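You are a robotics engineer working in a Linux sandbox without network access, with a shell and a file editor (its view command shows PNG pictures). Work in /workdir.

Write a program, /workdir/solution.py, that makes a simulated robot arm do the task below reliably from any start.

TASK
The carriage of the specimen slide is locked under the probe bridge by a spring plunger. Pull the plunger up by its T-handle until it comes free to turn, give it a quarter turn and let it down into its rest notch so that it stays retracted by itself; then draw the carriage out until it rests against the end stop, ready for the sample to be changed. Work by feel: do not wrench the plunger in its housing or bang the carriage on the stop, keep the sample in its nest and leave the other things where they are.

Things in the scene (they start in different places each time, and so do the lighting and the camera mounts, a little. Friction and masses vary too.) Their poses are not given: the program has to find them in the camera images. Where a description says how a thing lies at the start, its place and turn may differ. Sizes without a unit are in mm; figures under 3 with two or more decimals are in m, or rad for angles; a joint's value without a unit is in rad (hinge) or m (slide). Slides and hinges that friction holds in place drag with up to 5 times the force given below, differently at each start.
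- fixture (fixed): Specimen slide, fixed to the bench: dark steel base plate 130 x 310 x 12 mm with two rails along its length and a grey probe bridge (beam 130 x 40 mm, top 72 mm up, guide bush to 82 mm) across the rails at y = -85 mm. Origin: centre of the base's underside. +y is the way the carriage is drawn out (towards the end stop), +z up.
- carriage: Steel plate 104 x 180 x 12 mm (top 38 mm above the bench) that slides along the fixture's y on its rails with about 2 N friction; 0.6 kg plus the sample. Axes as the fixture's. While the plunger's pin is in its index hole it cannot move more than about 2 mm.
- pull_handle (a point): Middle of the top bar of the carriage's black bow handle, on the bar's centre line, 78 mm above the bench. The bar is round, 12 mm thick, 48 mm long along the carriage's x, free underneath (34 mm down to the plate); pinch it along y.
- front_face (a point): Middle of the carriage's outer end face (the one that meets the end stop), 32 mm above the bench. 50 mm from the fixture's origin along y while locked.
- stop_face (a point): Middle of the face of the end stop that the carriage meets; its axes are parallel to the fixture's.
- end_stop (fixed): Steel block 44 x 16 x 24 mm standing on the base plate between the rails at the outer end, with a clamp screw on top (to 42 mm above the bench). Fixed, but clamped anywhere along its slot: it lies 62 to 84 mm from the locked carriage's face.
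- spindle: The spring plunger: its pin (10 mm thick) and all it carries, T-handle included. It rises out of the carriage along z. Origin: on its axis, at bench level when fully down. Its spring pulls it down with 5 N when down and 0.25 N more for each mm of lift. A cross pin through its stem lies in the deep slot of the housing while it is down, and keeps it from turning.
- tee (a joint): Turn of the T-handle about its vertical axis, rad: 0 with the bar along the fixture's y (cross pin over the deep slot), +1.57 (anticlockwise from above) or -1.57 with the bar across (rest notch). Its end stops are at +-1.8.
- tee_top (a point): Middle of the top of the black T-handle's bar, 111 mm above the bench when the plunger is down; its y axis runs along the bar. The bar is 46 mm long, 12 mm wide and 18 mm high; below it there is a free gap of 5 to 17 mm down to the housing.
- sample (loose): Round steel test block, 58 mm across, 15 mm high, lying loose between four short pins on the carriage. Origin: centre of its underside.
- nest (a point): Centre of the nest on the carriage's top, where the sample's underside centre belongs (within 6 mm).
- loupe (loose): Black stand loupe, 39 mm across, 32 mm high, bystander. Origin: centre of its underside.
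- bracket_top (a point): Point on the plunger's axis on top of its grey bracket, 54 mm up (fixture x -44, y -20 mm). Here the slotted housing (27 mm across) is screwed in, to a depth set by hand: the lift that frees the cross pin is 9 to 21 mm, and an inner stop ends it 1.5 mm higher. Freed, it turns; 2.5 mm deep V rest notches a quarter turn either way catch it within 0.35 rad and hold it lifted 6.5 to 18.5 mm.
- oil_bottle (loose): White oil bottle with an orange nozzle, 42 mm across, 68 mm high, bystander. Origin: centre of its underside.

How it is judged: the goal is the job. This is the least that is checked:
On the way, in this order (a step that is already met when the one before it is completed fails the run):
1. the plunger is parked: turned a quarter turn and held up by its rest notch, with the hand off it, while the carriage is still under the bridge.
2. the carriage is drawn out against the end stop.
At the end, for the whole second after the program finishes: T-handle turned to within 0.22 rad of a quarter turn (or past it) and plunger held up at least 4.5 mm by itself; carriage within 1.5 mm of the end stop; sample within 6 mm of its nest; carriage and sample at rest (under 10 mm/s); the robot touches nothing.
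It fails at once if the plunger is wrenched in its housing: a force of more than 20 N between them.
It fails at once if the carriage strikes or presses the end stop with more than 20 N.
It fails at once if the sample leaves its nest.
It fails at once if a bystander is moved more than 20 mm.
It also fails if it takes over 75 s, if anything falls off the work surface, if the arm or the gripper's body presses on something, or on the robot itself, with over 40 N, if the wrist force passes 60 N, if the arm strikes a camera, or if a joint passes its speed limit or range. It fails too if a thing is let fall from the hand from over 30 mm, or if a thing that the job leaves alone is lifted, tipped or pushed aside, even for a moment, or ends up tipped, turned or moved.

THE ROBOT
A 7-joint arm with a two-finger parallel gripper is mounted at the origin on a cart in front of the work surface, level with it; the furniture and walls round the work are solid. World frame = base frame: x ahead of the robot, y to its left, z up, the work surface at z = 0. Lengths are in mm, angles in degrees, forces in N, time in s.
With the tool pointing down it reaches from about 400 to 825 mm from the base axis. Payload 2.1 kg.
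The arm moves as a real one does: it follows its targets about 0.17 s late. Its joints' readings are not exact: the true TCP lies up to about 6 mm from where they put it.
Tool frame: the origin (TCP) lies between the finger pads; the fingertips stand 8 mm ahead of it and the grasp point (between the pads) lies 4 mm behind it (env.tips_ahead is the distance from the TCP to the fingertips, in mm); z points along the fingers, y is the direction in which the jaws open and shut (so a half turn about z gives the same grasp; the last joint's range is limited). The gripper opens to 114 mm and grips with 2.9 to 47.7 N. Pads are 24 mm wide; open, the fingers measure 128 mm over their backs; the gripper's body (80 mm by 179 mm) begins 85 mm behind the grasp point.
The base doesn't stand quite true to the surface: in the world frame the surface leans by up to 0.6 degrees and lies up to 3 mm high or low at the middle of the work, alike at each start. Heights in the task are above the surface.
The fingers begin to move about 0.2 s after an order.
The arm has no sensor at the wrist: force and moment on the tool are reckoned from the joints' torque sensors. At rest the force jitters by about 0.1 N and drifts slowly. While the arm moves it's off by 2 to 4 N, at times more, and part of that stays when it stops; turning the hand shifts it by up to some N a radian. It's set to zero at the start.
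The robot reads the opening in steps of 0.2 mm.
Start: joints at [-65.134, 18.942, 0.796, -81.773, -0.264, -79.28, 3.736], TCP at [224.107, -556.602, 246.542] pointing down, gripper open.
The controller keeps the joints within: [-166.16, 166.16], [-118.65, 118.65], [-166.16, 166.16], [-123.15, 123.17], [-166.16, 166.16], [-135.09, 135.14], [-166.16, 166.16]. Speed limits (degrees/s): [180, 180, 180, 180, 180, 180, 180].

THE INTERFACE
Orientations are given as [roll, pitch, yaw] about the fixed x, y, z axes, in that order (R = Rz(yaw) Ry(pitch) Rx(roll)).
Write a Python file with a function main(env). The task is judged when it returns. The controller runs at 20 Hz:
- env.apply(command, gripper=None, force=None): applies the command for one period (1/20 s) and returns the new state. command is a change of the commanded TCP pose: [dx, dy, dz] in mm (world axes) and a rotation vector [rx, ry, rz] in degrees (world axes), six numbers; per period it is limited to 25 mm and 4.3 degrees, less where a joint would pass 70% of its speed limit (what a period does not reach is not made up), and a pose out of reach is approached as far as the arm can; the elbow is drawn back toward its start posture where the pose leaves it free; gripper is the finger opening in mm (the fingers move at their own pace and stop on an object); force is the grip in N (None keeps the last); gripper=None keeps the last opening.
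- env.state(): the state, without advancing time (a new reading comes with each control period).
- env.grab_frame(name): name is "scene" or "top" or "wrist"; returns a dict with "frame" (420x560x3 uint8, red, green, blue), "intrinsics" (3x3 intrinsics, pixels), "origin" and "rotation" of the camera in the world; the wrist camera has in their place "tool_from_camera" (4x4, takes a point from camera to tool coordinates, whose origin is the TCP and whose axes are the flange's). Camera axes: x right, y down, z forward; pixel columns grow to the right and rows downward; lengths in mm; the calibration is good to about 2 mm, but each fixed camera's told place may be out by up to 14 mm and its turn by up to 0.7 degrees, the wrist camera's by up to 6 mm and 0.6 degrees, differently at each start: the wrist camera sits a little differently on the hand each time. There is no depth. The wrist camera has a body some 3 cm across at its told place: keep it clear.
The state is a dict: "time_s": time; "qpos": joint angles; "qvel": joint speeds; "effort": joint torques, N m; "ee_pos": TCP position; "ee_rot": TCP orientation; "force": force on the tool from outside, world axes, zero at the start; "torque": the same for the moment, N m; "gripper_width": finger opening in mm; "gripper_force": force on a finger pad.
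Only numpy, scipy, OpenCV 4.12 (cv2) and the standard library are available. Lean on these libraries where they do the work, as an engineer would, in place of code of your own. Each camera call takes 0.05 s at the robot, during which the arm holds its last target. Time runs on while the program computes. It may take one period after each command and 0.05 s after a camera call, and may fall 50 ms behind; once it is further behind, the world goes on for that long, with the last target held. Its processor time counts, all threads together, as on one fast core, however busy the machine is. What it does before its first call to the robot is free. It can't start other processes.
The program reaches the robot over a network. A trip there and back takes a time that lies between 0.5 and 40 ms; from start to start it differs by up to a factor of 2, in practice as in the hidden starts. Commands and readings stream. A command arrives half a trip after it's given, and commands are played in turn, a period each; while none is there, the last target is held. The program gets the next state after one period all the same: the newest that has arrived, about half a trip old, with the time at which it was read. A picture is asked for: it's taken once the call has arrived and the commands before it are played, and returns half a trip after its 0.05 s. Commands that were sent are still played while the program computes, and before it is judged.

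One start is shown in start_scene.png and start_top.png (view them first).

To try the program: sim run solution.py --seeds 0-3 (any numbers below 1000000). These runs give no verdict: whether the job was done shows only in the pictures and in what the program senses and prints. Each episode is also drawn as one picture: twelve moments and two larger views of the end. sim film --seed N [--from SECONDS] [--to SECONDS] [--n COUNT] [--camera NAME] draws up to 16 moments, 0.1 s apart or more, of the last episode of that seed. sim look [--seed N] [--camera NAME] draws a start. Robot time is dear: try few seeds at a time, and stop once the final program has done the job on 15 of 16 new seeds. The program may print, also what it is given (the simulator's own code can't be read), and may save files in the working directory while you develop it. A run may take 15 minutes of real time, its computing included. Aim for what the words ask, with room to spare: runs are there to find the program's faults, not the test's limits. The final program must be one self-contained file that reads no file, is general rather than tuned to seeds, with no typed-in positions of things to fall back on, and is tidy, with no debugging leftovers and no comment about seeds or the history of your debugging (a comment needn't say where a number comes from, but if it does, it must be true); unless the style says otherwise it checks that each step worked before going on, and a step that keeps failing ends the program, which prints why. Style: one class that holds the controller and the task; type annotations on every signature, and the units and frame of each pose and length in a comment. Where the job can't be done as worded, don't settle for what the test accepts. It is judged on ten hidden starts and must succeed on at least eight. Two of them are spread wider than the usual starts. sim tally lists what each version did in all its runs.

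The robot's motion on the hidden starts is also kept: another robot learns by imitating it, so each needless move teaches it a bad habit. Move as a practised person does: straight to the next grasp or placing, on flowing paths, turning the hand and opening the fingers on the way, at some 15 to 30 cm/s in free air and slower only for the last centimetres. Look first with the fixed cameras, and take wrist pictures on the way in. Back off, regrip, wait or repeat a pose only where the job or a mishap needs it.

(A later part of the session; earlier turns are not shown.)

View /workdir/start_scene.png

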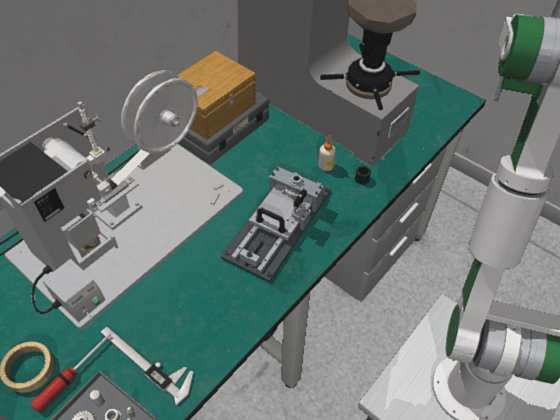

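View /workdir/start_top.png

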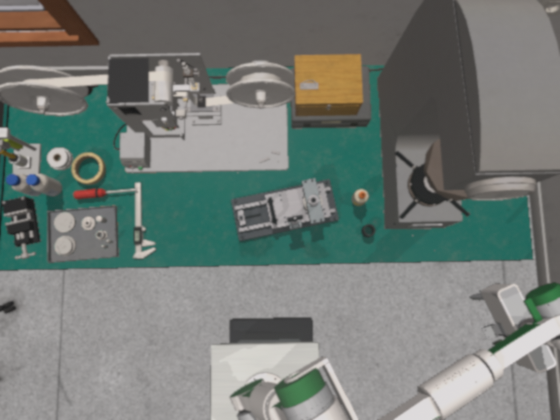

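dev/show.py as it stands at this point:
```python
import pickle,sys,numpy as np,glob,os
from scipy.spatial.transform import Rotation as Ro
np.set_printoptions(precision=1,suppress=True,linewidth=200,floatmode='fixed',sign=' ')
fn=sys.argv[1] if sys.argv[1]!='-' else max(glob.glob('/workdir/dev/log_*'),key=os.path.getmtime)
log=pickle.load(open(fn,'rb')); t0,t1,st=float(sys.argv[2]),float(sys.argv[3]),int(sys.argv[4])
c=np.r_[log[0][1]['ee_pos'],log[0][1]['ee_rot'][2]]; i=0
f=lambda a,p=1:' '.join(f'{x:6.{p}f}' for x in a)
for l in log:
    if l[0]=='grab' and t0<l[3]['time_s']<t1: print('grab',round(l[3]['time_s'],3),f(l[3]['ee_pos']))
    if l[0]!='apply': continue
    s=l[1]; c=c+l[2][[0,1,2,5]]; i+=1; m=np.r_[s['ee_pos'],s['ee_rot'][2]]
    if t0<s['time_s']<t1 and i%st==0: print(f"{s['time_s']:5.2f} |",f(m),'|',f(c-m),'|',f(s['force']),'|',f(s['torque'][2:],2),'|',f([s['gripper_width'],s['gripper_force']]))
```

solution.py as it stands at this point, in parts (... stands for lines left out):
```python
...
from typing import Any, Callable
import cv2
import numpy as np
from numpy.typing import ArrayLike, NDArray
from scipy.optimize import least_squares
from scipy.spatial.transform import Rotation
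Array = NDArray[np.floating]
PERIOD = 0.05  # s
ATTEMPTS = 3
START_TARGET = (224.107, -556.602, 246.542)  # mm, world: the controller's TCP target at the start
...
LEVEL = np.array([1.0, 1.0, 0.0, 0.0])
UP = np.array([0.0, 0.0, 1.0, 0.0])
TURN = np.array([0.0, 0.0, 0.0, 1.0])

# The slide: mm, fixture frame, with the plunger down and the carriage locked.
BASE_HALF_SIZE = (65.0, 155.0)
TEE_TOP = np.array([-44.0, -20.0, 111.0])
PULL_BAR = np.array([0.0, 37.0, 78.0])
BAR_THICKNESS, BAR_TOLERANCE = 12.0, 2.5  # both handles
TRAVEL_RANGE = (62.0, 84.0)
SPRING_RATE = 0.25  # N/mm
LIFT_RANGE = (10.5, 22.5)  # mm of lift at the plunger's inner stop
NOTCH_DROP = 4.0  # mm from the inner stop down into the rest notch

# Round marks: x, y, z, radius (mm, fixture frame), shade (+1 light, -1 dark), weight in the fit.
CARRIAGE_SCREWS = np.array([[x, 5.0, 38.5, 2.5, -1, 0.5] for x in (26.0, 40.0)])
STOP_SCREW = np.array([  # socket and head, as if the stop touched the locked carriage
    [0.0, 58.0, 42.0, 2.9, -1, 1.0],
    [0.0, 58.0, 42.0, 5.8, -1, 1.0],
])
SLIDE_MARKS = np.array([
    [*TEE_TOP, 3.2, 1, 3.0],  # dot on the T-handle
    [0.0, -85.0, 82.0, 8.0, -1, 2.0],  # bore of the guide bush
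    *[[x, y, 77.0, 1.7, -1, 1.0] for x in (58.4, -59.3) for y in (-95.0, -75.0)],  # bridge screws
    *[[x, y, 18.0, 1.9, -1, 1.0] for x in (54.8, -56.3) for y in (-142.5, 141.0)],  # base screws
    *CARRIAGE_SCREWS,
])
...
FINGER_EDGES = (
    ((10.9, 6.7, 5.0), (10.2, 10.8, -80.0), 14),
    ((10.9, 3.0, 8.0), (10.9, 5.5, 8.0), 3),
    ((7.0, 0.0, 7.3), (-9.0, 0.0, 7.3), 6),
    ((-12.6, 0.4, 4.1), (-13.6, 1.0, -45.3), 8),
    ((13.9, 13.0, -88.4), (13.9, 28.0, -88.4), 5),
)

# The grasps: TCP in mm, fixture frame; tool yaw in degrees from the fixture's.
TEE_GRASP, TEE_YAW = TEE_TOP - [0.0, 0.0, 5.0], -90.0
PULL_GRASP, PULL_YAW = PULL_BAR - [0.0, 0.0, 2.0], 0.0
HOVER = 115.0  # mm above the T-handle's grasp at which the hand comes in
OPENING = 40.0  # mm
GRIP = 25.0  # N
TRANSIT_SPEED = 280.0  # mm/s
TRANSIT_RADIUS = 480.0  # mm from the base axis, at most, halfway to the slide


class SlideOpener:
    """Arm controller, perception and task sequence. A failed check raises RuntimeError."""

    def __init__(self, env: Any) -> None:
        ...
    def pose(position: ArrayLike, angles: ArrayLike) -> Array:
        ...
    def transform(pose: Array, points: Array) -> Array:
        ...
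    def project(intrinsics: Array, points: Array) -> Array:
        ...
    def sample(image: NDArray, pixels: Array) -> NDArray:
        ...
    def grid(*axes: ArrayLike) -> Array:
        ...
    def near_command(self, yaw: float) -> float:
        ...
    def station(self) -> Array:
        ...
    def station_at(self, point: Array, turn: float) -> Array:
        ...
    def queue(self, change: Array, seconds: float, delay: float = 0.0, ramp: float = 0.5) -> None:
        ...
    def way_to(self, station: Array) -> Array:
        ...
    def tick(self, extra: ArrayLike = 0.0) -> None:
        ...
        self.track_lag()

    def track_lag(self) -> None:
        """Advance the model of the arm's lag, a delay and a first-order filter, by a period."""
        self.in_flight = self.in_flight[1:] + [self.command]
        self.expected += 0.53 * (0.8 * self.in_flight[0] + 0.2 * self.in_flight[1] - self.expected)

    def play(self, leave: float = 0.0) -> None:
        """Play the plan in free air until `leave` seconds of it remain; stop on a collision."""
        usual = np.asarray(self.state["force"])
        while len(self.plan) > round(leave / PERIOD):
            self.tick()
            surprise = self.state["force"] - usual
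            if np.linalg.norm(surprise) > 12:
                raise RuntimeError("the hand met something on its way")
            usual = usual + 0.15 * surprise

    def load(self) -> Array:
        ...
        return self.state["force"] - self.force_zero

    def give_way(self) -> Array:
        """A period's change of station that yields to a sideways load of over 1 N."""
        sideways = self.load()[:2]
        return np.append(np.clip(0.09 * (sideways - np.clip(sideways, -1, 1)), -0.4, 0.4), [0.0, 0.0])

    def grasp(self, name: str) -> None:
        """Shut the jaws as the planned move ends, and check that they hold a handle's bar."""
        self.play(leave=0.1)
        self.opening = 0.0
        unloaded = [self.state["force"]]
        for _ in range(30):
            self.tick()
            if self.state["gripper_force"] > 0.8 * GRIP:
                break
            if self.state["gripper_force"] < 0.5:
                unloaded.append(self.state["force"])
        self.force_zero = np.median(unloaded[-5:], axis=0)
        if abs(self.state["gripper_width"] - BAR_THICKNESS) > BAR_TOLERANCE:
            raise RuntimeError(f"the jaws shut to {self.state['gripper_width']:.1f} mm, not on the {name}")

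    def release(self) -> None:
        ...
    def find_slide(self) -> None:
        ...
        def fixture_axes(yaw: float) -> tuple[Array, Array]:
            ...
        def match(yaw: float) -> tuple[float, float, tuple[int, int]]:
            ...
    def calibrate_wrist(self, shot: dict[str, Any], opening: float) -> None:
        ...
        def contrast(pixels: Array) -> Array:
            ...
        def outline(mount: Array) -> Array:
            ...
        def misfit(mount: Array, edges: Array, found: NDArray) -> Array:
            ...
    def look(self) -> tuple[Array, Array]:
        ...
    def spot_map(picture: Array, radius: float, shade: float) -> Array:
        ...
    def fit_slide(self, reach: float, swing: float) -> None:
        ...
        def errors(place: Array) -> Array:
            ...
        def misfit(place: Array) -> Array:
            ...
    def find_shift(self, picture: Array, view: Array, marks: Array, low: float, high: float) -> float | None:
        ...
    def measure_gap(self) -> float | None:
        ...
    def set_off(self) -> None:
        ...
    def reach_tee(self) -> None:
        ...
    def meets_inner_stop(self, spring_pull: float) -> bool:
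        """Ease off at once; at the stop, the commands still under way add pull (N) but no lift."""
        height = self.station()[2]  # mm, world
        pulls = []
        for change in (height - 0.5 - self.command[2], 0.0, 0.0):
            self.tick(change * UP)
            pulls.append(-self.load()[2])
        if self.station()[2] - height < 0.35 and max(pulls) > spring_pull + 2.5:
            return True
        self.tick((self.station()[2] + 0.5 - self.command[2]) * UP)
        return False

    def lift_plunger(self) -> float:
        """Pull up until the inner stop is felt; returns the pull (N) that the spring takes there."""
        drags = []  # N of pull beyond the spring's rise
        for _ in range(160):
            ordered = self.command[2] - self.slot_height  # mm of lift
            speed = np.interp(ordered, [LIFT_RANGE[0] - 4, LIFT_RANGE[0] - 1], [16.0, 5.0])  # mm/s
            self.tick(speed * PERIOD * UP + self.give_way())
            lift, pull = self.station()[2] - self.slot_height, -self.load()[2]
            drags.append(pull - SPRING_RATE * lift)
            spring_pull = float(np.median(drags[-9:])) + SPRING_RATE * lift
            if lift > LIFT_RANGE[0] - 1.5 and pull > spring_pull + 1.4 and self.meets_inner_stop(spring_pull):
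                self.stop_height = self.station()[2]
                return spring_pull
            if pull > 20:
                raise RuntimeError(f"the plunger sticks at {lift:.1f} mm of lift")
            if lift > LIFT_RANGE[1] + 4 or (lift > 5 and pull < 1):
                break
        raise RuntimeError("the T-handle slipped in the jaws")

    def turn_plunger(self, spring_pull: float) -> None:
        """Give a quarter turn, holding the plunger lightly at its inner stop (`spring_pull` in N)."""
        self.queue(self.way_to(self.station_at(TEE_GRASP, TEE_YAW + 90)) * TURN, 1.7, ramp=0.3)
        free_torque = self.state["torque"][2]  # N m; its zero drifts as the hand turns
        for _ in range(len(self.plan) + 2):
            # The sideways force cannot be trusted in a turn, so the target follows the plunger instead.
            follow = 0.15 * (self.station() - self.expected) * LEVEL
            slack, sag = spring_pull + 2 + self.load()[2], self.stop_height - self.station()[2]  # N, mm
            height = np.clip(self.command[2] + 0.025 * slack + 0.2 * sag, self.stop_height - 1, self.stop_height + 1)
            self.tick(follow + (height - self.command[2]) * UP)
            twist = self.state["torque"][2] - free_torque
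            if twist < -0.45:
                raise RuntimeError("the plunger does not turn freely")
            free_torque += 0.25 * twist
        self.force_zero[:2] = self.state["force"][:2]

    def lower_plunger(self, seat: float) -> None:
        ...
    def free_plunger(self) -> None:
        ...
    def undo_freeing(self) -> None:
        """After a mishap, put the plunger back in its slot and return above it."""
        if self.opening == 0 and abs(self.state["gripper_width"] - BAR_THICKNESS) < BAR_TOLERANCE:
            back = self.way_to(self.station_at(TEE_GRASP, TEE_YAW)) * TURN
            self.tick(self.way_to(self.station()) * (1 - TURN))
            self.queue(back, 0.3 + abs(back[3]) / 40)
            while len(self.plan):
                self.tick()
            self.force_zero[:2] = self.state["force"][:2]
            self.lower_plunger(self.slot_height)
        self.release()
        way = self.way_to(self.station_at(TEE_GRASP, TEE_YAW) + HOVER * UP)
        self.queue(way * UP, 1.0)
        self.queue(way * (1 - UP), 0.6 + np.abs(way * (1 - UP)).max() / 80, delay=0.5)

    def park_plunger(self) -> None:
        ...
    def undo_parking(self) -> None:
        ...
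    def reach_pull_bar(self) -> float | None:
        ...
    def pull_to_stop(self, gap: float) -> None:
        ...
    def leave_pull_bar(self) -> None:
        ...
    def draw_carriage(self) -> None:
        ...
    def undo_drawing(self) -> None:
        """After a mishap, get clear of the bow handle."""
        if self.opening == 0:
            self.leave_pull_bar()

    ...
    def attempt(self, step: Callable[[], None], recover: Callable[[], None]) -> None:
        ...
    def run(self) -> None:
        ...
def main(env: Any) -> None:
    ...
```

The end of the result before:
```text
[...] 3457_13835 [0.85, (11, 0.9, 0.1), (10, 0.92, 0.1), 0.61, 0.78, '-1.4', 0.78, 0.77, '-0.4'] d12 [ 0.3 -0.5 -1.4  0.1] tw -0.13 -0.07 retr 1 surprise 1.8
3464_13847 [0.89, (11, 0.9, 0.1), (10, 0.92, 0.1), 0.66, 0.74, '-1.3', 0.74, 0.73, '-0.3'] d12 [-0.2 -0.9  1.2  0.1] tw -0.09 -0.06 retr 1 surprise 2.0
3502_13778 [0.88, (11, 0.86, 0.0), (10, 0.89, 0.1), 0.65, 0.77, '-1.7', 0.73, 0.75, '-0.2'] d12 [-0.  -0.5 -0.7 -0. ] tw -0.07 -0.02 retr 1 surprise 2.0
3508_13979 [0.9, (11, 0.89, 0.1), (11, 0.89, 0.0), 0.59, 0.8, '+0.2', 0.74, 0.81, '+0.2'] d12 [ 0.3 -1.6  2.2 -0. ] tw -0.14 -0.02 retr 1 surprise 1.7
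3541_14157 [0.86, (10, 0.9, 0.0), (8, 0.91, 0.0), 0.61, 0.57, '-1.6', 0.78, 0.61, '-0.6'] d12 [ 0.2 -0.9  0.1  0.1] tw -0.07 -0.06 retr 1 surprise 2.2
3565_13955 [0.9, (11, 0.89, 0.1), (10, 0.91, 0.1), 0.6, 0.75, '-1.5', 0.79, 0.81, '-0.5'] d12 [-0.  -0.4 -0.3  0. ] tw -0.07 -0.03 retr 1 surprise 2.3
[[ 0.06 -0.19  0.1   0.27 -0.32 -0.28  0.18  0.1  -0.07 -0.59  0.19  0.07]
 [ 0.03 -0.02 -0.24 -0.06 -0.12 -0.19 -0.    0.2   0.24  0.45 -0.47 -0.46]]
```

```bash
cd /workdir; sed -i 's/twist < -0.45/twist < -0.5/' solution.py; cat > dev/inject.py <<'E'


class Faulty(SlideOpener):
    seen = set()
    def once(self, k):
        new = k not in self.seen; self.seen.add(k); return new
    def fit_slide(self, reach, swing):
        if swing == 0 and self.once('fit'): raise RuntimeError('injected vision fault')
        super().fit_slide(reach, swing)
    def load(self):
        f = super().load()
        if self.slot_height and 11 < self.station()[2] - self.slot_height and self.once('spike'): print('spike'); return f - [0, 0, 2.5]
        return f
    def tick(self, extra=0.0):
        super().tick(extra)
        if self.stop_height and self.opening == 0 and self.station()[3] - self.station_at(TEE_GRASP, TEE_YAW)[3] > 25 and self.once('turn'): raise RuntimeError('injected turn fault')
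        if self.drawn > 30 and self.once('draw'): raise RuntimeError('injected draw fault')
    def lower_plunger(self, seat):
        super().lower_plunger(seat)
        if seat > self.slot_height + 3 and self.once('park'): raise RuntimeError('injected park fault')
    def measure_gap(self):
        g = super().measure_gap(); print('gap', g)
        return 4.0 if self.drawn > 60 and self.once('gap') else g
def main(env): Faulty(env).run()
E
cat solution.py dev/inject.py dev/wrap.py > dev/t2.py; sim run dev/t2.py --seeds 16; python3 dev/show.py - 7 26 4 | cut -c1-125
```

```text
seed 16: ran (35.31 s)
  peaks (forces smoothed over 0.04 s; joint_speed as a share of its limit): {'wrist_N': 45.68, 'joint_speed': 0.41}
  printed:
    free_plunger: injected vision fault
    spike
    free_plunger: injected turn fault
    park_plunger: injected park fault
    plunger parked: 15.1 mm up, 4.0 mm below its inner stop, turned 90 degrees
    gap 62.5
    draw_carriage: injected draw fault
    gap None
    gap -0.11007644387364479
    carriage at the end stop: drawn 59.1 mm, gap seen as -0.1 mm
    /workdir/dev/log_3189_14182.pkl
seed 16 drawn, picture: /workdir/pics/film_39_16.png
1 run
 7.14 |  466.1    8.1  113.6  -96.1 |    2.0   -0.1   -1.0    0.0 |   -0.9   -1.0   -9.3 |   0.30 |   11.8   25.0
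 7.34 |  466.2    8.1  114.9  -96.1 |    2.0   -0.3   -1.3    0.0 |   -1.4   -0.9  -10.3 |   0.32 |   11.8   25.0
 7.54 |  466.2    8.0  115.8  -96.1 |    1.9   -0.3   -3.6    0.0 |   -2.1   -0.2  -10.3 |   0.31 |   11.8   25.0
 7.74 |  466.2    8.0  116.1  -96.1 |    1.9   -0.3   -1.9    0.0 |   -2.4   -0.1  -10.1 |   0.31 |   11.8   25.0
 7.94 |  466.3    8.0  117.2  -96.1 |    1.9   -0.3   -2.0    0.0 |   -1.4   -0.2  -10.5 |   0.20 |   11.8   25.0
 8.14 |  466.3    8.1  118.1  -96.1 |    1.8   -0.3   -1.9   -0.0 |   -1.9   -0.1  -11.1 |   0.26 |   11.8   25.0
 8.34 |  466.3    8.1  118.9  -96.1 |    1.8   -0.3   -1.7    0.0 |   -2.2    0.2  -10.7 |   0.24 |   11.8   25.0
 8.54 |  466.3    8.1  119.6  -96.1 |    1.8   -0.4   -1.5   -0.0 |   -2.8    0.3  -11.2 |   0.28 |   11.8   25.0
 8.74 |  466.4    8.0  120.3  -96.1 |    1.7   -0.3   -1.1    0.0 |   -3.2    1.0  -11.1 |   0.29 |   11.8   25.0
 8.94 |  466.4    8.0  121.1  -96.1 |    1.7   -0.3   -0.9    0.0 |   -2.9    1.1  -11.6 |   0.24 |   11.8   25.0
 9.14 |  466.4    8.0  122.4  -96.1 |    1.6   -0.2   -1.2    0.0 |   -3.4    1.2  -11.9 |   0.26 |   11.8   25.0
 9.34 |  466.5    7.9  123.4  -96.1 |    1.6   -0.2   -1.2    0.0 |   -2.5    1.6  -12.7 |   0.19 |   11.8   25.0
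 9.54 |  466.3    7.9  123.4  -96.1 |    1.7   -0.2   -3.2    0.0 |   -2.1    1.5  -16.5 |   0.22 |   11.8   25.0
 9.74 |  466.4    7.9  123.5  -96.1 |    1.3   -0.0   -3.4    1.7 |   -3.0    1.3  -16.1 |   0.23 |   11.8   25.0
 9.94 |  466.4    7.9  123.4  -93.1 |    1.0    0.1   -3.5    8.3 |   -3.3    1.1  -14.7 |   0.15 |   11.8   25.0
10.14 |  466.7    8.0  123.4  -82.9 |    0.8    0.0   -3.5   12.9 |   -4.3    1.2  -15.0 |  -0.01 |   11.8   25.0
10.34 |  466.6    7.9  123.4  -68.6 |    1.0    0.1   -3.5   13.8 |   -4.0    1.0  -13.2 |  -0.09 |   11.8   25.0
10.54 |  466.4    7.9  123.4  -57.7 |    1.3    0.1   -2.7    2.5 |   -3.3    0.9  -16.2 |  -0.07 |   11.8   25.0
10.74 |  466.4    7.9  123.5  -56.3 |    1.3    0.1   -2.7   -2.7 |   -2.8    0.1  -14.9 |   0.07 |   11.8   25.0
10.94 |  466.3    7.9  123.5  -60.2 |    1.5    0.1   -2.7   -7.8 |   -3.2    1.5  -17.1 |   0.01 |   11.8   25.0
11.14 |  466.0    7.9  123.5  -69.5 |    1.8    0.0   -2.8  -10.5 |   -0.3    0.5  -21.2 |   0.09 |   11.8   25.0
11.34 |  465.8    8.0  123.5  -80.8 |    1.9    0.0   -2.7   -9.3 |   -0.5    1.5  -18.6 |   0.09 |   11.8   25.0
11.54 |  465.9    8.0  123.5  -90.0 |    1.8    0.0   -2.7   -5.3 |   -1.2    0.9  -17.8 |   0.25 |   11.8   25.0
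11.74 |  466.0    8.0  123.5  -94.6 |    1.7    0.0   -2.7   -1.5 |   -2.0    0.5  -19.1 |   0.31 |   11.8   25.0
11.94 |  466.4    7.9  123.4  -95.8 |    1.3    0.1   -5.1   -0.2 |   -3.3    1.1  -14.9 |   0.29 |   11.8   25.0
12.14 |  466.8    7.9  122.4  -96.1 |    0.3    0.1   -6.4   -0.0 |   -6.1    1.6   -9.9 |   0.33 |   11.8   25.0
12.34 |  467.0    7.9  120.1  -96.1 |   -1.3    0.1   -6.5    0.0 |   -8.3    1.3   -9.1 |   0.42 |   11.8   25.1
12.54 |  466.4    7.9  117.2  -96.1 |   -2.1    0.1   -6.0    0.0 |   -5.2    1.5   -7.5 |   0.26 |   11.8   25.0
12.74 |  465.9    7.9  114.7  -96.1 |   -2.1    0.1   -6.0    0.0 |   -3.0    0.5   -7.8 |   0.35 |   11.8   25.0
12.94 |  465.7    8.0  112.2  -96.1 |   -1.8    0.1   -5.8    0.0 |   -1.4    0.8   -6.5 |   0.25 |   11.8   25.0
13.14 |  465.5    7.9  109.4  -96.1 |   -1.7    0.1   -5.4    0.1 |   -0.5    0.4   -6.2 |   0.27 |   11.8   25.0
13.34 |  465.3    8.0  107.2  -96.1 |   -1.1    0.1   -5.4    0.1 |    1.1    0.5   -5.0 |   0.21 |   11.8   25.0
13.54 |  465.3    8.0  105.2  -96.1 |    0.0    0.0   -4.4    0.0 |    2.7    0.1   -4.0 |   0.17 |   11.8   25.0
13.74 |  465.4    8.0  104.3  -96.1 |    0.9    0.0   -2.7    0.0 |    1.7    0.0    3.2 |   0.24 |   11.8   25.0
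13.94 |  465.4    8.1  104.3  -96.1 |    0.9   -0.0   -2.7    0.0 |    1.7   -0.4    2.4 |   0.24 |   11.8   25.0
14.14 |  460.7    7.8  103.7  -96.2 |    5.6    0.3    0.3    0.1 |   -2.4    0.1   -0.3 |   0.19 |   30.8    0.0
14.34 |  462.9    7.7  107.6  -96.2 |    3.4    0.4   19.5    0.1 |   -2.9    0.4   -2.1 |   0.28 |   39.8    0.0
14.54 |  463.6    6.1  135.5  -96.4 |    2.7    2.0   35.4    0.3 |   -2.4    0.4   -1.4 |   0.22 |   40.0    0.0
14.74 |  464.3    5.6  177.2  -96.4 |    2.3    2.5   29.2    0.3 |   -1.8   -0.8   -0.1 |   0.32 |   40.0    0.0
14.94 |  464.9    5.6  206.5  -96.4 |    2.4    2.7   -0.2    0.3 |   -3.1    0.1   -0.0 |   0.33 |   40.0    0.0
grab 15.167  469.0    6.9  203.3
15.22 |  468.9    7.1  198.6  -96.3 |   -1.4    1.2  -20.3    0.2 |   -1.5    0.1    0.5 |   0.16 |   40.0    0.0
15.42 |  466.7    7.9  175.6  -96.2 |    0.6    0.2  -30.8    0.1 |   -2.7   -0.3    1.2 |   0.32 |   40.0    0.0
15.62 |  465.9    8.5  145.6  -96.1 |    1.3   -0.5  -22.1   -0.0 |   -2.0    0.5    0.9 |   0.17 |   40.0    0.0
grab 15.833  466.0    8.8  124.4
15.88 |  465.9    8.9  121.3  -96.0 |    1.2   -0.9  -10.2   -0.1 |   -3.5   -0.6    1.1 |   0.43 |   40.0    0.0
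16.08 |  466.2    8.8  112.5  -96.1 |    1.1   -0.6   -9.1   -0.0 |   -2.6   -0.5    0.7 |   0.34 |   40.0    0.0
16.28 |  466.2    8.8  106.6  -96.1 |    1.2   -0.6   -3.9   -0.0 |   -2.0    0.1    0.8 |   0.20 |   40.0    0.0
16.48 |  466.3    8.4  105.5  -96.1 |    1.1   -0.2   -2.9    0.0 |   -1.7    0.6    0.2 |   0.15 |   27.5    0.0
16.68 |  466.3    8.3  105.4  -96.1 |    1.1   -0.1   -2.0    0.0 |   -2.2    0.6    0.6 |   0.18 |   11.8   25.0
16.88 |  466.3    8.3  105.4  -96.1 |    1.1   -0.0    1.2    0.0 |   -2.0    0.1    0.3 |   0.23 |   11.8   25.0
17.08 |  465.9    8.3  106.1  -96.1 |    1.5   -0.0    3.7    0.0 |    0.8    0.9   -7.1 |   0.18 |   11.8   25.0
17.28 |  466.0    8.2  110.8  -96.1 |    2.0   -0.0    1.2    0.1 |   -0.4    0.5   -7.7 |   0.34 |   11.8   25.0
17.48 |  466.1    8.3  113.6  -96.1 |    1.9   -0.0   -0.6    0.1 |   -0.6    0.5   -8.0 |   0.29 |   11.8   25.0
17.68 |  466.2    8.3  115.1  -96.1 |    2.0   -0.1   -1.2    0.1 |   -0.4    0.4   -9.1 |   0.27 |   11.8   25.0
17.88 |  466.3    8.3  116.3  -96.1 |    1.9   -0.1   -1.3    0.1 |   -0.9   -0.0   -9.7 |   0.28 |   11.8   25.0
18.08 |  466.3    8.3  117.4  -96.1 |    1.9   -0.1   -1.4    0.0 |   -1.6    0.2   -9.8 |   0.28 |   11.8   25.0
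18.28 |  466.4    8.3  118.4  -96.1 |    1.8   -0.1   -1.4    0.0 |   -1.8   -0.3   -9.8 |   0.33 |   11.8   25.0
18.48 |  466.4    8.3  119.4  -96.1 |    1.8   -0.1   -1.4    0.0 |   -2.4    0.5  -10.3 |   0.28 |   11.8   25.0
18.68 |  466.5    8.3  120.5  -96.1 |    1.7   -0.1   -1.5    0.0 |   -2.8    0.3   -9.9 |   0.33 |   11.8   25.0
18.88 |  466.5    8.3  121.5  -96.1 |    1.7   -0.1   -1.5    0.0 |   -2.8   -0.1  -11.3 |   0.34 |   11.8   25.0
19.08 |  466.5    8.3  122.6  -96.1 |    1.6   -0.1   -1.6    0.0 |   -3.2    0.6  -11.1 |   0.32 |   11.8   25.0
19.28 |  466.5    8.3  123.6  -96.1 |    1.5   -0.1   -1.6    0.0 |   -3.7    0.6  -11.4 |   0.36 |   11.8   25.0
19.48 |  466.5    8.3  124.5  -96.1 |    1.4   -0.1   -1.5    0.0 |   -2.8    1.2  -13.1 |   0.25 |   11.8   25.0
19.68 |  466.5    8.3  124.5  -96.1 |    1.4   -0.1   -2.2    0.0 |   -2.6    0.7  -13.7 |   0.23 |   11.8   25.0
19.88 |  466.5    8.3  124.5  -96.1 |    1.4   -0.1   -3.2    0.0 |   -2.3    0.8  -13.6 |   0.22 |   11.8   25.0
20.08 |  466.5    8.3  124.5  -96.1 |    1.4   -0.1   -3.2    0.0 |   -2.1    0.9  -13.9 |   0.20 |   11.8   25.0
20.28 |  466.5    8.3  124.5  -96.1 |    1.4   -0.1   -3.2    0.0 |   -2.2    1.0  -14.0 |   0.19 |   11.8   25.0
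20.48 |  466.5    8.3  124.5  -96.1 |    1.4   -0.1   -1.9    0.0 |   -2.2    0.7  -13.8 |   0.21 |   11.8   25.0
20.68 |  466.5    8.3  124.5  -96.1 |    1.4   -0.1   -0.9    0.0 |   -2.1    0.6  -14.9 |   0.22 |   11.8   25.0
20.88 |  466.5    8.3  124.5  -96.1 |    1.4   -0.1   -3.2    0.1 |   -2.3    0.5  -16.8 |   0.25 |   11.8   25.0
21.08 |  466.5    8.3  124.5  -96.1 |    1.2    0.0   -3.3    1.7 |   -2.4    1.1  -16.6 |   0.19 |   11.8   25.0
21.28 |  466.5    8.1  124.5  -93.2 |    1.1    0.2   -3.3    8.4 |   -2.5    1.4  -15.0 |   0.19 |   11.8   25.0
21.48 |  466.6    8.1  124.5  -83.0 |    1.0    0.1   -3.5   13.0 |   -3.4    0.7  -18.3 |   0.16 |   11.8   25.0
21.68 |  466.4    8.0  124.5  -68.7 |    1.2    0.1   -3.6   13.8 |   -2.3    1.3  -16.9 |  -0.02 |   11.8   25.0
21.88 |  466.2    8.0  124.5  -53.7 |    1.3    0.1   -3.7   13.9 |   -2.5    1.8  -15.6 |  -0.06 |   11.8   25.0
22.08 |  466.0    7.8  124.5  -38.6 |    1.3    0.2   -3.6   14.0 |   -1.4    1.3  -14.7 |  -0.04 |   11.8   25.0
22.28 |  465.8    7.6  124.5  -23.6 |    1.3    0.3   -3.5   12.2 |    0.7    2.3  -16.6 |   0.02 |   11.8   25.0
22.48 |  465.7    7.3  124.5  -12.1 |    1.2    0.2   -3.6    5.8 |    0.6    2.7  -17.0 |   0.00 |   11.8   25.0
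22.68 |  465.6    7.3  124.5   -7.4 |    1.1    0.1   -3.6    1.4 |    1.1    3.7  -15.5 |   0.01 |   11.8   25.0
22.88 |  465.8    7.1  124.3   -6.4 |    0.9    0.2   -5.9    0.4 |   -0.3    4.4  -11.4 |  -0.03 |   11.8   25.0
23.08 |  465.9    7.1  123.3   -6.2 |    0.7    0.3   -6.0    0.1 |   -0.3    4.5  -10.0 |  -0.01 |   11.8   25.0
23.28 |  465.9    7.1  121.3   -6.1 |    0.6    0.3   -5.0    0.1 |    0.7    3.8   -8.5 |   0.11 |   11.8   25.0
23.48 |  465.9    7.3  120.3   -6.1 |    0.5    0.1   -3.9    0.0 |    0.9    3.9   -2.3 |   0.25 |   11.8   25.0
23.68 |  465.9    7.4  120.3   -6.1 |    0.6    0.0   -3.6    0.0 |    1.6    3.8    2.7 |   0.28 |   11.8   25.0
23.88 |  465.9    7.4  120.3   -6.1 |    0.6    0.0   -2.6    0.0 |    1.2    3.9    4.5 |   0.28 |   11.8   25.0
24.08 |  465.8    7.4  120.3   -6.1 |    0.6    0.0   -1.2    0.0 |    2.5    3.7    0.5 |   0.29 |   11.8   25.0
24.28 |  465.5    7.3  120.4   -6.1 |    1.4    0.1   -0.0    0.0 |    4.9    2.9   -6.8 |   0.29 |   11.8   25.0
24.48 |  465.6    7.1  121.5   -6.1 |    2.3    0.3   -0.5    0.1 |    4.1    3.1  -10.3 |   0.20 |   11.8   25.0
24.68 |  465.8    7.1  122.8   -6.1 |    2.6    0.2   -2.3    0.1 |    2.7    3.3  -10.6 |   0.11 |   11.8   25.0
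24.88 |  466.0    7.1  122.3   -6.1 |    2.6    0.2   -4.1    0.1 |    1.8    3.2   -9.4 |   0.08 |   11.8   25.0
25.08 |  466.3    7.2  120.9   -6.1 |    2.2    0.2   -3.8    0.1 |   -0.3    2.7   -8.9 |   0.15 |   11.8   25.0
25.28 |  466.5    7.3  120.5   -6.1 |    2.0    0.1   -3.0    0.1 |   -2.0    2.9   -5.4 |   0.16 |   11.8   25.0
25.48 |  470.5    6.6  121.5   -6.0 |   -2.0    0.7   -4.0   -0.1 |    3.6    0.8    0.2 |   0.17 |   13.5    0.0
25.68 |  470.9    5.1  123.2   -6.1 |   -2.4    2.3    4.4    0.1 |    3.9    1.7    0.2 |   0.16 |   36.5    0.0
25.88 |  467.6    6.8  133.6   -6.1 |    7.1    7.3    9.6    0.1 |    3.1    1.9   -0.8 |   0.11 |   40.0    0.0
```

```bash
cd /workdir; python3 dev/show.py - 27.3 34 2 | cut -c1-125
```

```text
27.36 |  516.4   59.8   75.1   -6.1 |    0.8    0.2   -2.9    0.0 |    2.7    1.0    1.8 |   0.12 |   11.4   25.0
27.46 |  516.4   59.8   75.2   -6.1 |    1.1    3.2   -3.0    0.0 |    3.2    1.4    2.5 |   0.13 |   11.4   25.0
27.56 |  516.4   59.8   75.1   -6.1 |    1.9   10.2   -3.0    0.0 |    3.1    0.6    4.3 |   0.12 |   11.4   25.0
27.66 |  516.4   60.5   75.1   -6.1 |    2.9   19.4   -3.0    0.0 |    3.1    0.1    4.2 |   0.20 |   11.4   25.0
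27.76 |  516.8   64.8   75.1   -6.3 |    3.5   25.1   -2.9    0.2 |    3.7   -2.3    4.6 |   0.27 |   11.6   25.0
27.86 |  518.1   77.8   75.0   -6.3 |    3.3   22.0   -2.9    0.2 |    5.3   -1.4    5.1 |   0.47 |   11.6   25.0
27.96 |  519.4   90.5   75.0   -6.2 |    2.8   16.8   -2.8    0.1 |    4.1   -1.2    4.1 |   0.32 |   11.4   25.0
28.06 |  520.4  100.9   74.9   -6.1 |    1.8    6.6   -2.8    0.0 |    3.4    0.2    4.6 |   0.14 |   11.4   25.0
28.16 |  521.2  108.4   74.9   -6.1 |   -0.2  -12.3   -2.6   -0.0 |    4.0    0.0    6.1 |   0.20 |   11.4   25.0
28.26 |  521.4  110.9   74.9   -5.9 |   -0.4  -14.8   -2.6   -0.2 |    3.1    1.4    8.5 |   0.04 |   11.4   25.0
28.36 |  521.4  110.4   74.8   -6.0 |   -0.4  -14.3   -2.5   -0.1 |    3.6    1.8    9.7 |   0.13 |   11.4   25.0
28.46 |  518.5  108.8   73.7   -5.9 |    2.5  -12.7   -1.3   -0.3 |    3.5    2.6    0.9 |   0.08 |   18.0    0.0
28.56 |  518.6  105.5   73.5   -5.9 |    2.4   -9.4    2.2   -0.3 |    2.4    2.6    0.5 |  -0.03 |   30.6    0.0
28.66 |  519.7  101.7   74.4   -6.0 |    1.3   -5.6   11.8   -0.1 |    3.9    3.6   -1.0 |  -0.06 |   38.8    0.0
28.76 |  515.9   96.9   79.7   -6.3 |    5.2   -0.8   22.6    0.1 |    4.0    2.1   -1.1 |   0.14 |   39.8    0.3
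28.86 |  517.3   96.6   92.5   -5.9 |    3.7   -0.5   25.8   -0.2 |    2.5    1.7   -0.5 |   0.06 |   40.0    0.0
28.96 |  519.5   96.5  108.4   -6.0 |    1.5   -0.4   20.4   -0.1 |    3.4    1.3   -0.6 |   0.16 |   40.0    0.0
29.06 |  520.5   96.0  121.8   -6.1 |    0.5    0.1   10.4   -0.0 |    3.0    1.8   -0.2 |   0.09 |   40.0    0.0
29.16 |  520.5   95.4  130.0   -6.2 |    0.5    0.7    2.5    0.1 |    3.8    2.4   -0.9 |   0.09 |   40.0    0.0
29.26 |  520.1   95.3  133.3   -6.2 |    0.9    0.8    4.0    0.1 |    3.9    2.7   -0.9 |   0.08 |   40.0    0.0
29.36 |  519.6   95.5  136.5   -6.2 |    1.4    0.6   11.7    0.1 |    3.9    2.4   -1.5 |   0.12 |   40.0    0.0
29.46 |  519.7   95.7  143.8   -6.2 |    1.3    0.1   12.8    0.1 |    3.6    1.9    0.0 |   0.17 |   40.0    0.0
29.56 |  520.2   95.8  152.9   -6.2 |    0.7   -1.0    5.4    0.1 |    2.6    2.1   -0.8 |   0.04 |   40.0    0.0
29.66 |  520.2   95.4  158.3   -6.2 |    0.5   -2.1   -0.0    0.1 |    2.9    2.8   -0.3 |   0.00 |   40.0    0.0
29.76 |  519.8   94.6  160.1   -6.1 |    0.8   -2.7   -2.7    0.0 |    3.4    2.0   -0.6 |   0.11 |   40.0    0.0
29.86 |  519.6   93.7  160.4   -6.0 |    0.9   -2.7   -8.7   -0.0 |    2.5    2.2    0.0 |   0.00 |   40.0    0.0
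29.96 |  520.3   92.9  160.0   -6.0 |    0.2   -2.2  -21.2   -0.1 |    3.0    1.8    0.8 |   0.09 |   40.0    0.0
30.06 |  521.1   92.2  152.4   -6.0 |   -0.7   -1.5  -32.2   -0.0 |    3.4    2.1    1.5 |   0.10 |   40.0    0.0
grab 30.125  520.7   91.8  142.8
30.23 |  519.3   91.0  129.6   -6.1 |    1.1   -0.3  -29.4    0.0 |    4.1    0.9    0.6 |   0.27 |   40.0    0.0
30.32 |  519.3   90.7  115.4   -6.1 |    1.1   -0.0  -31.3    0.0 |    2.8    1.4    1.7 |   0.11 |   40.0    0.0
30.43 |  519.2   90.7   99.3   -6.1 |    1.2   -0.0  -24.5    0.0 |    2.7    2.6    0.6 |  -0.00 |   40.0    0.0
30.52 |  519.3   90.6   89.4   -5.8 |    1.1    0.1  -17.3   -0.3 |   -2.0    3.2   21.6 |   0.19 |   40.0    8.2
30.62 |  519.5   91.6   88.9   -5.8 |    1.0   -0.9  -16.9   -0.3 |   -8.1    1.5   37.3 |   0.40 |   40.0   17.5
30.73 |  519.6   92.5   88.7   -5.8 |    0.9   -1.8  -16.8   -0.3 |   -9.1    3.2   41.2 |   0.54 |   38.6   19.2
30.82 |  519.8   95.1   88.7   -5.8 |    0.6   -4.4  -16.8   -0.2 |  -10.7    5.4   40.9 |   0.46 |   27.5   19.7
30.93 |  519.7   94.6   88.8   -5.9 |    0.7   -3.9  -16.8   -0.2 |  -10.9    3.7   42.6 |   0.43 |   14.3   20.2
31.02 |  519.7   94.5   88.9   -5.9 |    1.1   -0.8  -15.3   -0.2 |  -10.0    3.2   43.1 |   0.38 |    2.7   20.4
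31.12 |  519.7   94.2   89.0   -6.0 |    1.8    6.5  -13.8   -0.1 |  -10.6    2.4   43.6 |   0.23 |    0.8   27.6
31.23 |  519.7   94.4   89.2   -6.2 |    2.5   13.1  -12.3    0.1 |   -9.1    1.1   37.6 |   0.24 |    0.6   24.7
31.32 |  519.8   95.2   89.2   -6.4 |    3.1   18.4  -11.0    0.3 |   -9.0    0.2   36.4 |   0.22 |    0.4   23.5
31.43 |  520.3  100.6   89.2   -6.4 |    3.2   18.8   -9.6    0.4 |   -8.7    0.4   36.1 |   0.19 |    0.4   23.4
31.52 |  521.0  108.4   89.2   -6.5 |    2.8   14.8   -8.4    0.4 |   -6.0    0.4   31.1 |   0.33 |    0.4   20.3
31.62 |  521.7  115.2   89.3   -6.3 |    2.4   10.2   -7.3    0.2 |   -4.9    0.0   26.9 |   0.28 |    0.4   17.6
31.73 |  522.2  120.4   89.4   -6.2 |    2.1    6.2   -6.4    0.1 |   -2.3    1.5   22.4 |   0.26 |    0.4   15.0
31.82 |  522.3  121.7   89.5   -6.2 |    2.1    6.1   -5.7    0.1 |   -1.4    0.3   19.4 |   0.25 |    0.4   12.9
31.93 |  522.3  122.6   89.5   -6.2 |    2.2    6.4   -5.1    0.1 |   -0.5    0.0   16.6 |   0.27 |    0.4   10.7
32.02 |  522.3  122.6   89.6   -6.1 |    2.3    7.6   -4.6    0.1 |   -0.0   -0.1   14.4 |   0.32 |    0.4    9.3
32.12 |  522.3  122.6   89.6   -6.2 |    2.4    8.7   -4.1    0.1 |   -0.2   -0.2   13.0 |   0.27 |    0.4    8.2
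32.23 |  522.3  122.6   89.7   -6.4 |    2.5    9.9   -3.7    0.3 |    0.2   -0.7   11.0 |   0.31 |    0.4    7.2
32.33 |  522.3  122.6   89.7   -6.4 |    2.7   11.1   -3.4    0.3 |    0.5   -0.5    9.9 |   0.29 |    0.4    6.2
32.42 |  522.3  122.7   89.7   -6.4 |    2.8   12.2   -3.1    0.4 |    0.3   -0.5    8.9 |   0.28 |    0.4    5.4
32.52 |  522.3  122.7   89.8   -6.5 |    2.9   13.4   -2.8    0.4 |    0.6   -0.9    7.8 |   0.27 |    0.4    4.7
32.62 |  522.3  122.8   89.8   -6.5 |    3.1   14.6   -2.6    0.5 |    0.9   -2.1    7.1 |   0.33 |    0.4    4.2
32.73 |  522.3  122.8   89.8   -6.5 |    2.8   12.6   -2.5    0.4 |    1.4   -3.8    7.0 |   0.37 |    0.4    3.7
32.83 |  522.3  122.8   89.8   -6.6 |    1.1    0.1   -2.7    0.0 |    0.9   -2.5    6.9 |   0.33 |    0.4    3.6
32.92 |  522.3  122.7   89.8   -6.5 |    1.1    0.1   -2.6    0.0 |    0.5   -1.2    8.0 |   0.30 |    0.4    4.1
33.02 |  522.3  122.6   89.8   -6.6 |    1.1    0.2   -2.6    0.1 |    1.5    0.4    7.7 |   0.34 |    0.4    4.1
33.12 |  522.7  124.8   89.6   -6.8 |    0.7   -2.0   -2.5    0.2 |    3.4    2.6    6.4 |   0.23 |    6.9    2.9
33.23 |  523.7  122.6   88.6   -7.0 |   -0.3    0.3   -1.5    0.4 |    3.7    2.5    0.3 |   0.08 |   19.4    0.0
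33.33 |  521.2  121.3   88.2   -6.6 |    2.3    1.6   -0.1    0.1 |    3.5    3.0   -0.8 |   0.13 |   32.8    0.0
33.42 |  521.9  123.3   88.6   -6.5 |    1.5   -0.4    6.2   -0.1 |    3.2    2.5   -1.3 |   0.17 |   39.2    0.0
33.52 |  520.7  121.4   91.5   -6.6 |    2.7    1.5   17.2    0.1 |    3.3    2.4   -1.8 |   0.04 |   40.0    0.0
33.62 |  519.0  120.3  100.8   -6.7 |    4.4    2.5   24.7    0.2 |    3.7    1.5   -1.2 |   0.22 |   40.0    0.0
33.73 |  521.7  121.5  115.8   -6.7 |    1.8    1.3   23.5    0.1 |    3.0    1.6   -1.4 |   0.10 |   40.0    0.0
33.83 |  523.4  122.3  130.8   -6.6 |    0.0    0.6   15.3    0.1 |    3.2    1.6   -0.9 |   0.13 |   40.0    0.0
33.92 |  523.0  122.5  141.7   -6.6 |    0.4    0.4    5.4    0.1 |    2.6    2.1   -0.5 |   0.06 |   40.0    0.0
```

```bash
cd /workdir; python3 - <<'E'
s=open('solution.py').read()
def rep(a,b):
    global s
    assert s.count(a)==1,a
    s=s.replace(a,b)
a=s.index("    def play(self"); b=s.index("    def load(self")
s=s[:a]+'''    def check_bump(self, usual: Array) -> None:
        """Stop pushing, and fail the step, if the force is far from the `usual` one (N, world)."""
        if np.linalg.norm(self.state["force"] - usual) > BUMP_FORCE:
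            self.plan = self.plan[:0]
            self.queue(self.way_to(self.station()) * (1 - TURN), 0.25)
            while len(self.plan):
                self.tick()
            raise RuntimeError("the hand bumped into something")

    def play(self, leave: float = 0.0) -> None:
        """Play the plan, minding bumps, until `leave` seconds of it remain."""
        usual = np.asarray(self.state["force"])
        while len(self.plan) > round(leave / PERIOD):
            self.tick()
            self.check_bump(usual)
            usual = usual + 0.15 * (self.state["force"] - usual)

'''+s[b:]
rep('''        unloaded = [self.state["force"]]
        for _ in range(30):
            self.tick()
''','''        unloaded = [np.asarray(self.state["force"])]
        for _ in range(30):
            self.tick()
            self.check_bump(unloaded[0])
''')
rep('''        if abs(self.state["gripper_width"] - BAR_THICKNESS) > BAR_TOLERANCE:
''','''        if not self.holds_bar():
''')
rep('''    def grasp(self''','''    def holds_bar(self) -> bool:
        """Whether the jaws are shut on something as thick as a handle's bar."""
        return self.opening == 0 and abs(self.state["gripper_width"] - BAR_THICKNESS) < 2

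    def grasp(self''')
rep('''if self.opening == 0 and abs(self.state["gripper_width"] - BAR_THICKNESS) < BAR_TOLERANCE:''',"if self.holds_bar():")
rep("BAR_THICKNESS, BAR_TOLERANCE = 12.0, 2.5  #","BAR_THICKNESS = 12.0  #")
rep("GRIP = 25.0  # N\n","GRIP = 25.0  # N\nBUMP_FORCE = 12.0  # N\n")
rep("self.tick(self.way_to(self.station()) * (1 - TURN))","self.tick(self.way_to(self.station() - 0.8 * UP) * (1 - TURN))")
rep("0.6 + np.abs(way * (1 - UP)).max() / 80","0.6 + max(np.linalg.norm(way[:2]) / 150, abs(way[3]) / 40)")
rep('''        height = self.station()[2]  # mm, world
        pulls = []
        for change in (height - 0.5 - self.command[2], 0.0, 0.0):''','''        height, sent = self.station()[2], self.command[2]  # mm, world
        pulls = []
        for change in (height - 0.5 - sent, 0.0, 0.0):''')
rep("self.tick((self.station()[2] + 0.5 - self.command[2]) * UP)","self.tick((sent - self.command[2]) * UP)")
rep('''        drags = []  # N of pull beyond the spring's rise
''','''        lift, drags = 0.0, [0.0]  # mm; N of pull beyond the spring's rise, while the plunger slides
''')
rep('''            lift, pull = self.station()[2] - self.slot_height, -self.load()[2]
            drags.append(pull - SPRING_RATE * lift)
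''','''            before, lift, pull = lift, self.station()[2] - self.slot_height, -self.load()[2]
            if lift - before > 0.12:
                drags.append(pull - SPRING_RATE * lift)
''')
rep('''        """After a mishap, get clear of the bow handle."""
        if self.opening == 0:
''','''        """After a mishap, note where the carriage comes to rest and get clear of its handle."""
        if self.holds_bar():
            for _ in range(10):
                self.tick()
            self.drawn = self.transform(np.linalg.inv(self.fixture), self.station()[:3])[1] - PULL_GRASP[1]
        if self.opening == 0:
''')
open('solution.py','w').write(s)
E
cat solution.py dev/inject.py dev/wrap.py > dev/t2.py; sim run dev/t2.py --seeds 16; python3 dev/show.py - 18.6 21 1 | cut -c1-125
```

```text
seed 16: ran (37.85 s)
  peaks (forces smoothed over 0.04 s; joint_speed as a share of its limit): {'wrist_N': 15.7, 'joint_speed': 0.41}
  printed:
    free_plunger: injected vision fault
    spike
    free_plunger: injected turn fault
    park_plunger: injected park fault
    plunger parked: 15.0 mm up, 4.0 mm below its inner stop, turned 90 degrees
    gap 63.0
    draw_carriage: injected draw fault
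    gap 8.040005637556334
    gap -0.6981179621441811
    draw_carriage: the carriage stands 4.0 mm short of the end stop
    gap -0.6981179621441811
    gap -0.2698031060565924
    carriage at the end stop: drawn 62.3 mm, gap seen as -0.3 mm
    /workdir/dev/log_3189_14182.pkl
seed 16 drawn, picture: /workdir/pics/film_40_16.png
1 run
18.63 |  466.6    8.5  120.8  -96.1 |    2.0   -0.0   -1.6    0.0 |   -2.8    0.1  -10.3 |   0.32 |   11.8   25.0
18.68 |  466.6    8.5  121.1  -96.1 |    2.0   -0.0   -1.6    0.0 |   -3.0    0.3  -10.2 |   0.32 |   11.8   25.0
18.73 |  466.6    8.5  121.3  -96.1 |    1.9    0.0   -1.6    0.0 |   -2.9   -0.1  -10.8 |   0.33 |   11.8   25.0
18.78 |  466.6    8.5  121.6  -96.1 |    1.9   -0.0   -1.7    0.0 |   -3.1   -0.1  -11.0 |   0.36 |   11.8   25.0
18.83 |  466.6    8.5  121.9  -96.1 |    1.9    0.0   -1.6    0.0 |   -3.0    0.2  -11.2 |   0.31 |   11.8   25.0
18.88 |  466.6    8.5  122.1  -96.1 |    1.9    0.0   -1.6    0.0 |   -3.1   -0.1  -11.5 |   0.34 |   11.8   25.0
18.93 |  466.7    8.5  122.3  -96.1 |    1.9   -0.0   -1.6    0.0 |   -3.5    0.4  -11.2 |   0.30 |   11.8   25.0
18.98 |  466.7    8.5  122.5  -96.1 |    1.9    0.0   -1.5    0.0 |   -3.6    0.7  -11.1 |   0.30 |   11.8   25.0
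19.03 |  466.7    8.5  122.7  -96.1 |    1.9    0.0   -1.5    0.0 |   -3.7    0.5  -11.4 |   0.32 |   11.8   25.0
19.08 |  466.7    8.5  123.0  -96.1 |    1.8   -0.0   -1.5    0.0 |   -3.9    0.6  -11.4 |   0.31 |   11.8   25.0
19.13 |  466.7    8.5  123.2  -96.1 |    1.8    0.0   -1.5    0.0 |   -3.9    0.5  -11.3 |   0.34 |   11.8   25.0
19.18 |  466.7    8.5  123.4  -96.1 |    1.7    0.0   -1.5    0.0 |   -4.0    0.7  -11.7 |   0.31 |   11.8   25.0
19.23 |  466.7    8.5  123.7  -96.1 |    1.7    0.0   -1.5    0.0 |   -4.0    0.3  -13.3 |   0.33 |   11.8   25.0
19.28 |  466.7    8.5  123.7  -96.1 |    1.7    0.0   -3.2    0.1 |   -4.3    0.5  -13.5 |   0.35 |   11.8   25.0
19.33 |  466.7    8.5  123.7  -96.1 |    1.7    0.0   -3.2    0.0 |   -3.9    0.5  -14.0 |   0.31 |   11.8   25.0
19.38 |  466.7    8.5  123.7  -96.1 |    1.7    0.0   -3.2    0.1 |   -3.7    0.5  -13.7 |   0.31 |   11.8   25.0
19.43 |  466.7    8.5  123.7  -96.1 |    1.7    0.0   -1.5    0.1 |   -4.0    0.8  -13.5 |   0.28 |   11.8   25.0
19.48 |  466.7    8.5  123.7  -96.1 |    1.6    0.0   -1.2    0.1 |   -4.1    0.8  -13.4 |   0.30 |   11.8   25.0
19.53 |  466.7    8.5  123.7  -96.1 |    1.6    0.0   -3.2    0.1 |   -3.8    0.7  -13.6 |   0.29 |   11.8   25.0
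19.58 |  466.7    8.5  123.7  -96.1 |    1.6    0.0   -3.2    0.1 |   -3.9    0.7  -14.1 |   0.27 |   11.8   25.0
19.63 |  466.7    8.5  123.7  -96.1 |    1.6    0.0   -3.2    0.1 |   -3.9    0.7  -14.2 |   0.28 |   11.8   25.0
19.68 |  466.7    8.5  123.7  -96.1 |    1.5    0.0   -3.2    0.1 |   -4.3    0.5  -13.7 |   0.29 |   11.8   25.0
19.73 |  466.8    8.5  123.7  -96.1 |    1.4    0.1   -3.2    0.3 |   -4.6    0.5  -13.8 |   0.30 |   11.8   25.0
19.78 |  466.8    8.5  123.7  -96.1 |    1.3    0.0   -3.2    0.8 |   -4.6    0.4  -13.1 |   0.29 |   11.8   25.0
19.83 |  466.9    8.5  123.7  -96.1 |    1.2    0.1   -3.2    1.8 |   -4.8    0.6  -13.0 |   0.24 |   11.8   25.0
19.88 |  466.9    8.5  123.7  -96.1 |    1.1    0.1   -3.1    3.3 |   -4.8    0.8  -12.3 |   0.22 |   11.8   25.0
19.93 |  466.9    8.4  123.7  -95.5 |    1.1    0.1   -3.1    4.9 |   -4.5    0.8  -12.5 |   0.12 |   11.8   25.0
19.98 |  466.9    8.4  123.7  -94.5 |    1.0    0.1   -3.1    6.6 |   -3.9    1.6  -13.1 |  -0.04 |   11.8   25.0
20.03 |  466.9    8.5  123.7  -93.1 |    1.0    0.0   -3.1    8.3 |   -3.4    1.0  -14.5 |  -0.09 |   11.8   25.0
20.08 |  467.0    8.5  123.7  -91.2 |    0.9    0.0   -3.1    9.9 |   -4.9   -0.6  -14.8 |   0.21 |   11.8   25.0
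20.13 |  467.0    8.5  123.7  -88.8 |    1.0    0.1   -3.1   11.3 |   -4.6   -0.4  -14.5 |   0.09 |   11.8   25.0
20.18 |  467.0    8.5  123.7  -86.0 |    1.0    0.0   -3.2   12.3 |   -6.4    0.2  -13.8 |   0.21 |   11.8   25.0
20.23 |  466.9    8.5  123.7  -82.9 |    1.1    0.0   -3.2   12.9 |   -5.3   -0.4  -14.2 |   0.13 |   11.8   25.0
20.28 |  466.9    8.5  123.7  -79.5 |    1.1    0.0   -3.2   13.3 |   -5.3    0.1  -14.5 |   0.08 |   11.8   25.0
20.33 |  466.8    8.5  123.7  -75.9 |    1.2    0.1   -3.2   13.5 |   -4.7   -0.5  -13.5 |   0.10 |   11.8   25.0
20.38 |  466.8    8.5  123.7  -72.3 |    1.2    0.1   -3.2   13.7 |   -4.9   -0.8  -13.8 |   0.14 |   11.8   25.0
20.43 |  466.7    8.4  123.7  -68.6 |    1.2    0.1   -3.2   13.7 |   -4.7   -0.2  -13.8 |   0.05 |   11.8   25.0
20.48 |  466.7    8.4  123.7  -64.8 |    1.3    0.1   -3.2   13.8 |   -3.9   -0.7  -13.8 |   0.06 |   11.8   25.0
20.53 |  466.6    8.4  123.7  -61.1 |    1.3    0.1   -3.2   13.8 |   -3.2   -0.6  -14.4 |   0.01 |   11.8   25.0
20.58 |  466.5    8.4  123.7  -57.3 |    1.3    0.1   -3.2   13.8 |   -3.2   -0.3  -13.0 |  -0.04 |   11.8   25.0
20.63 |  466.5    8.3  123.7  -53.6 |    1.4    0.1   -3.2   13.9 |   -4.0   -0.6  -12.4 |   0.06 |   11.8   25.0
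20.68 |  466.4    8.3  123.7  -49.8 |    1.4    0.2   -3.2   13.9 |   -3.4   -0.9  -12.4 |   0.06 |   11.8   25.0
20.73 |  466.3    8.3  123.7  -46.0 |    1.4    0.2   -3.1   13.9 |   -4.1    0.8  -12.7 |  -0.15 |   11.8   25.0
20.78 |  466.3    8.2  123.7  -42.2 |    1.4    0.2   -3.1   13.9 |   -3.3    0.1  -13.1 |  -0.03 |   11.8   25.0
20.83 |  466.2    8.2  123.7  -38.4 |    1.3    0.2   -3.1   13.9 |   -3.5   -0.2  -12.1 |   0.01 |   11.8   25.0
20.88 |  466.1    8.1  123.7  -34.7 |    1.3    0.2   -3.1   13.8 |   -2.2    0.0  -12.6 |   0.01 |   11.8   25.0
20.93 |  466.0    8.1  123.7  -30.9 |    1.3    0.2   -3.0   13.6 |   -2.2    0.4  -13.3 |  -0.01 |   11.8   25.0
20.98 |  466.1    8.0  123.7  -27.2 |    1.3    0.3   -3.0   13.0 |   -0.8    0.5  -13.5 |   0.02 |   11.8   25.0
```

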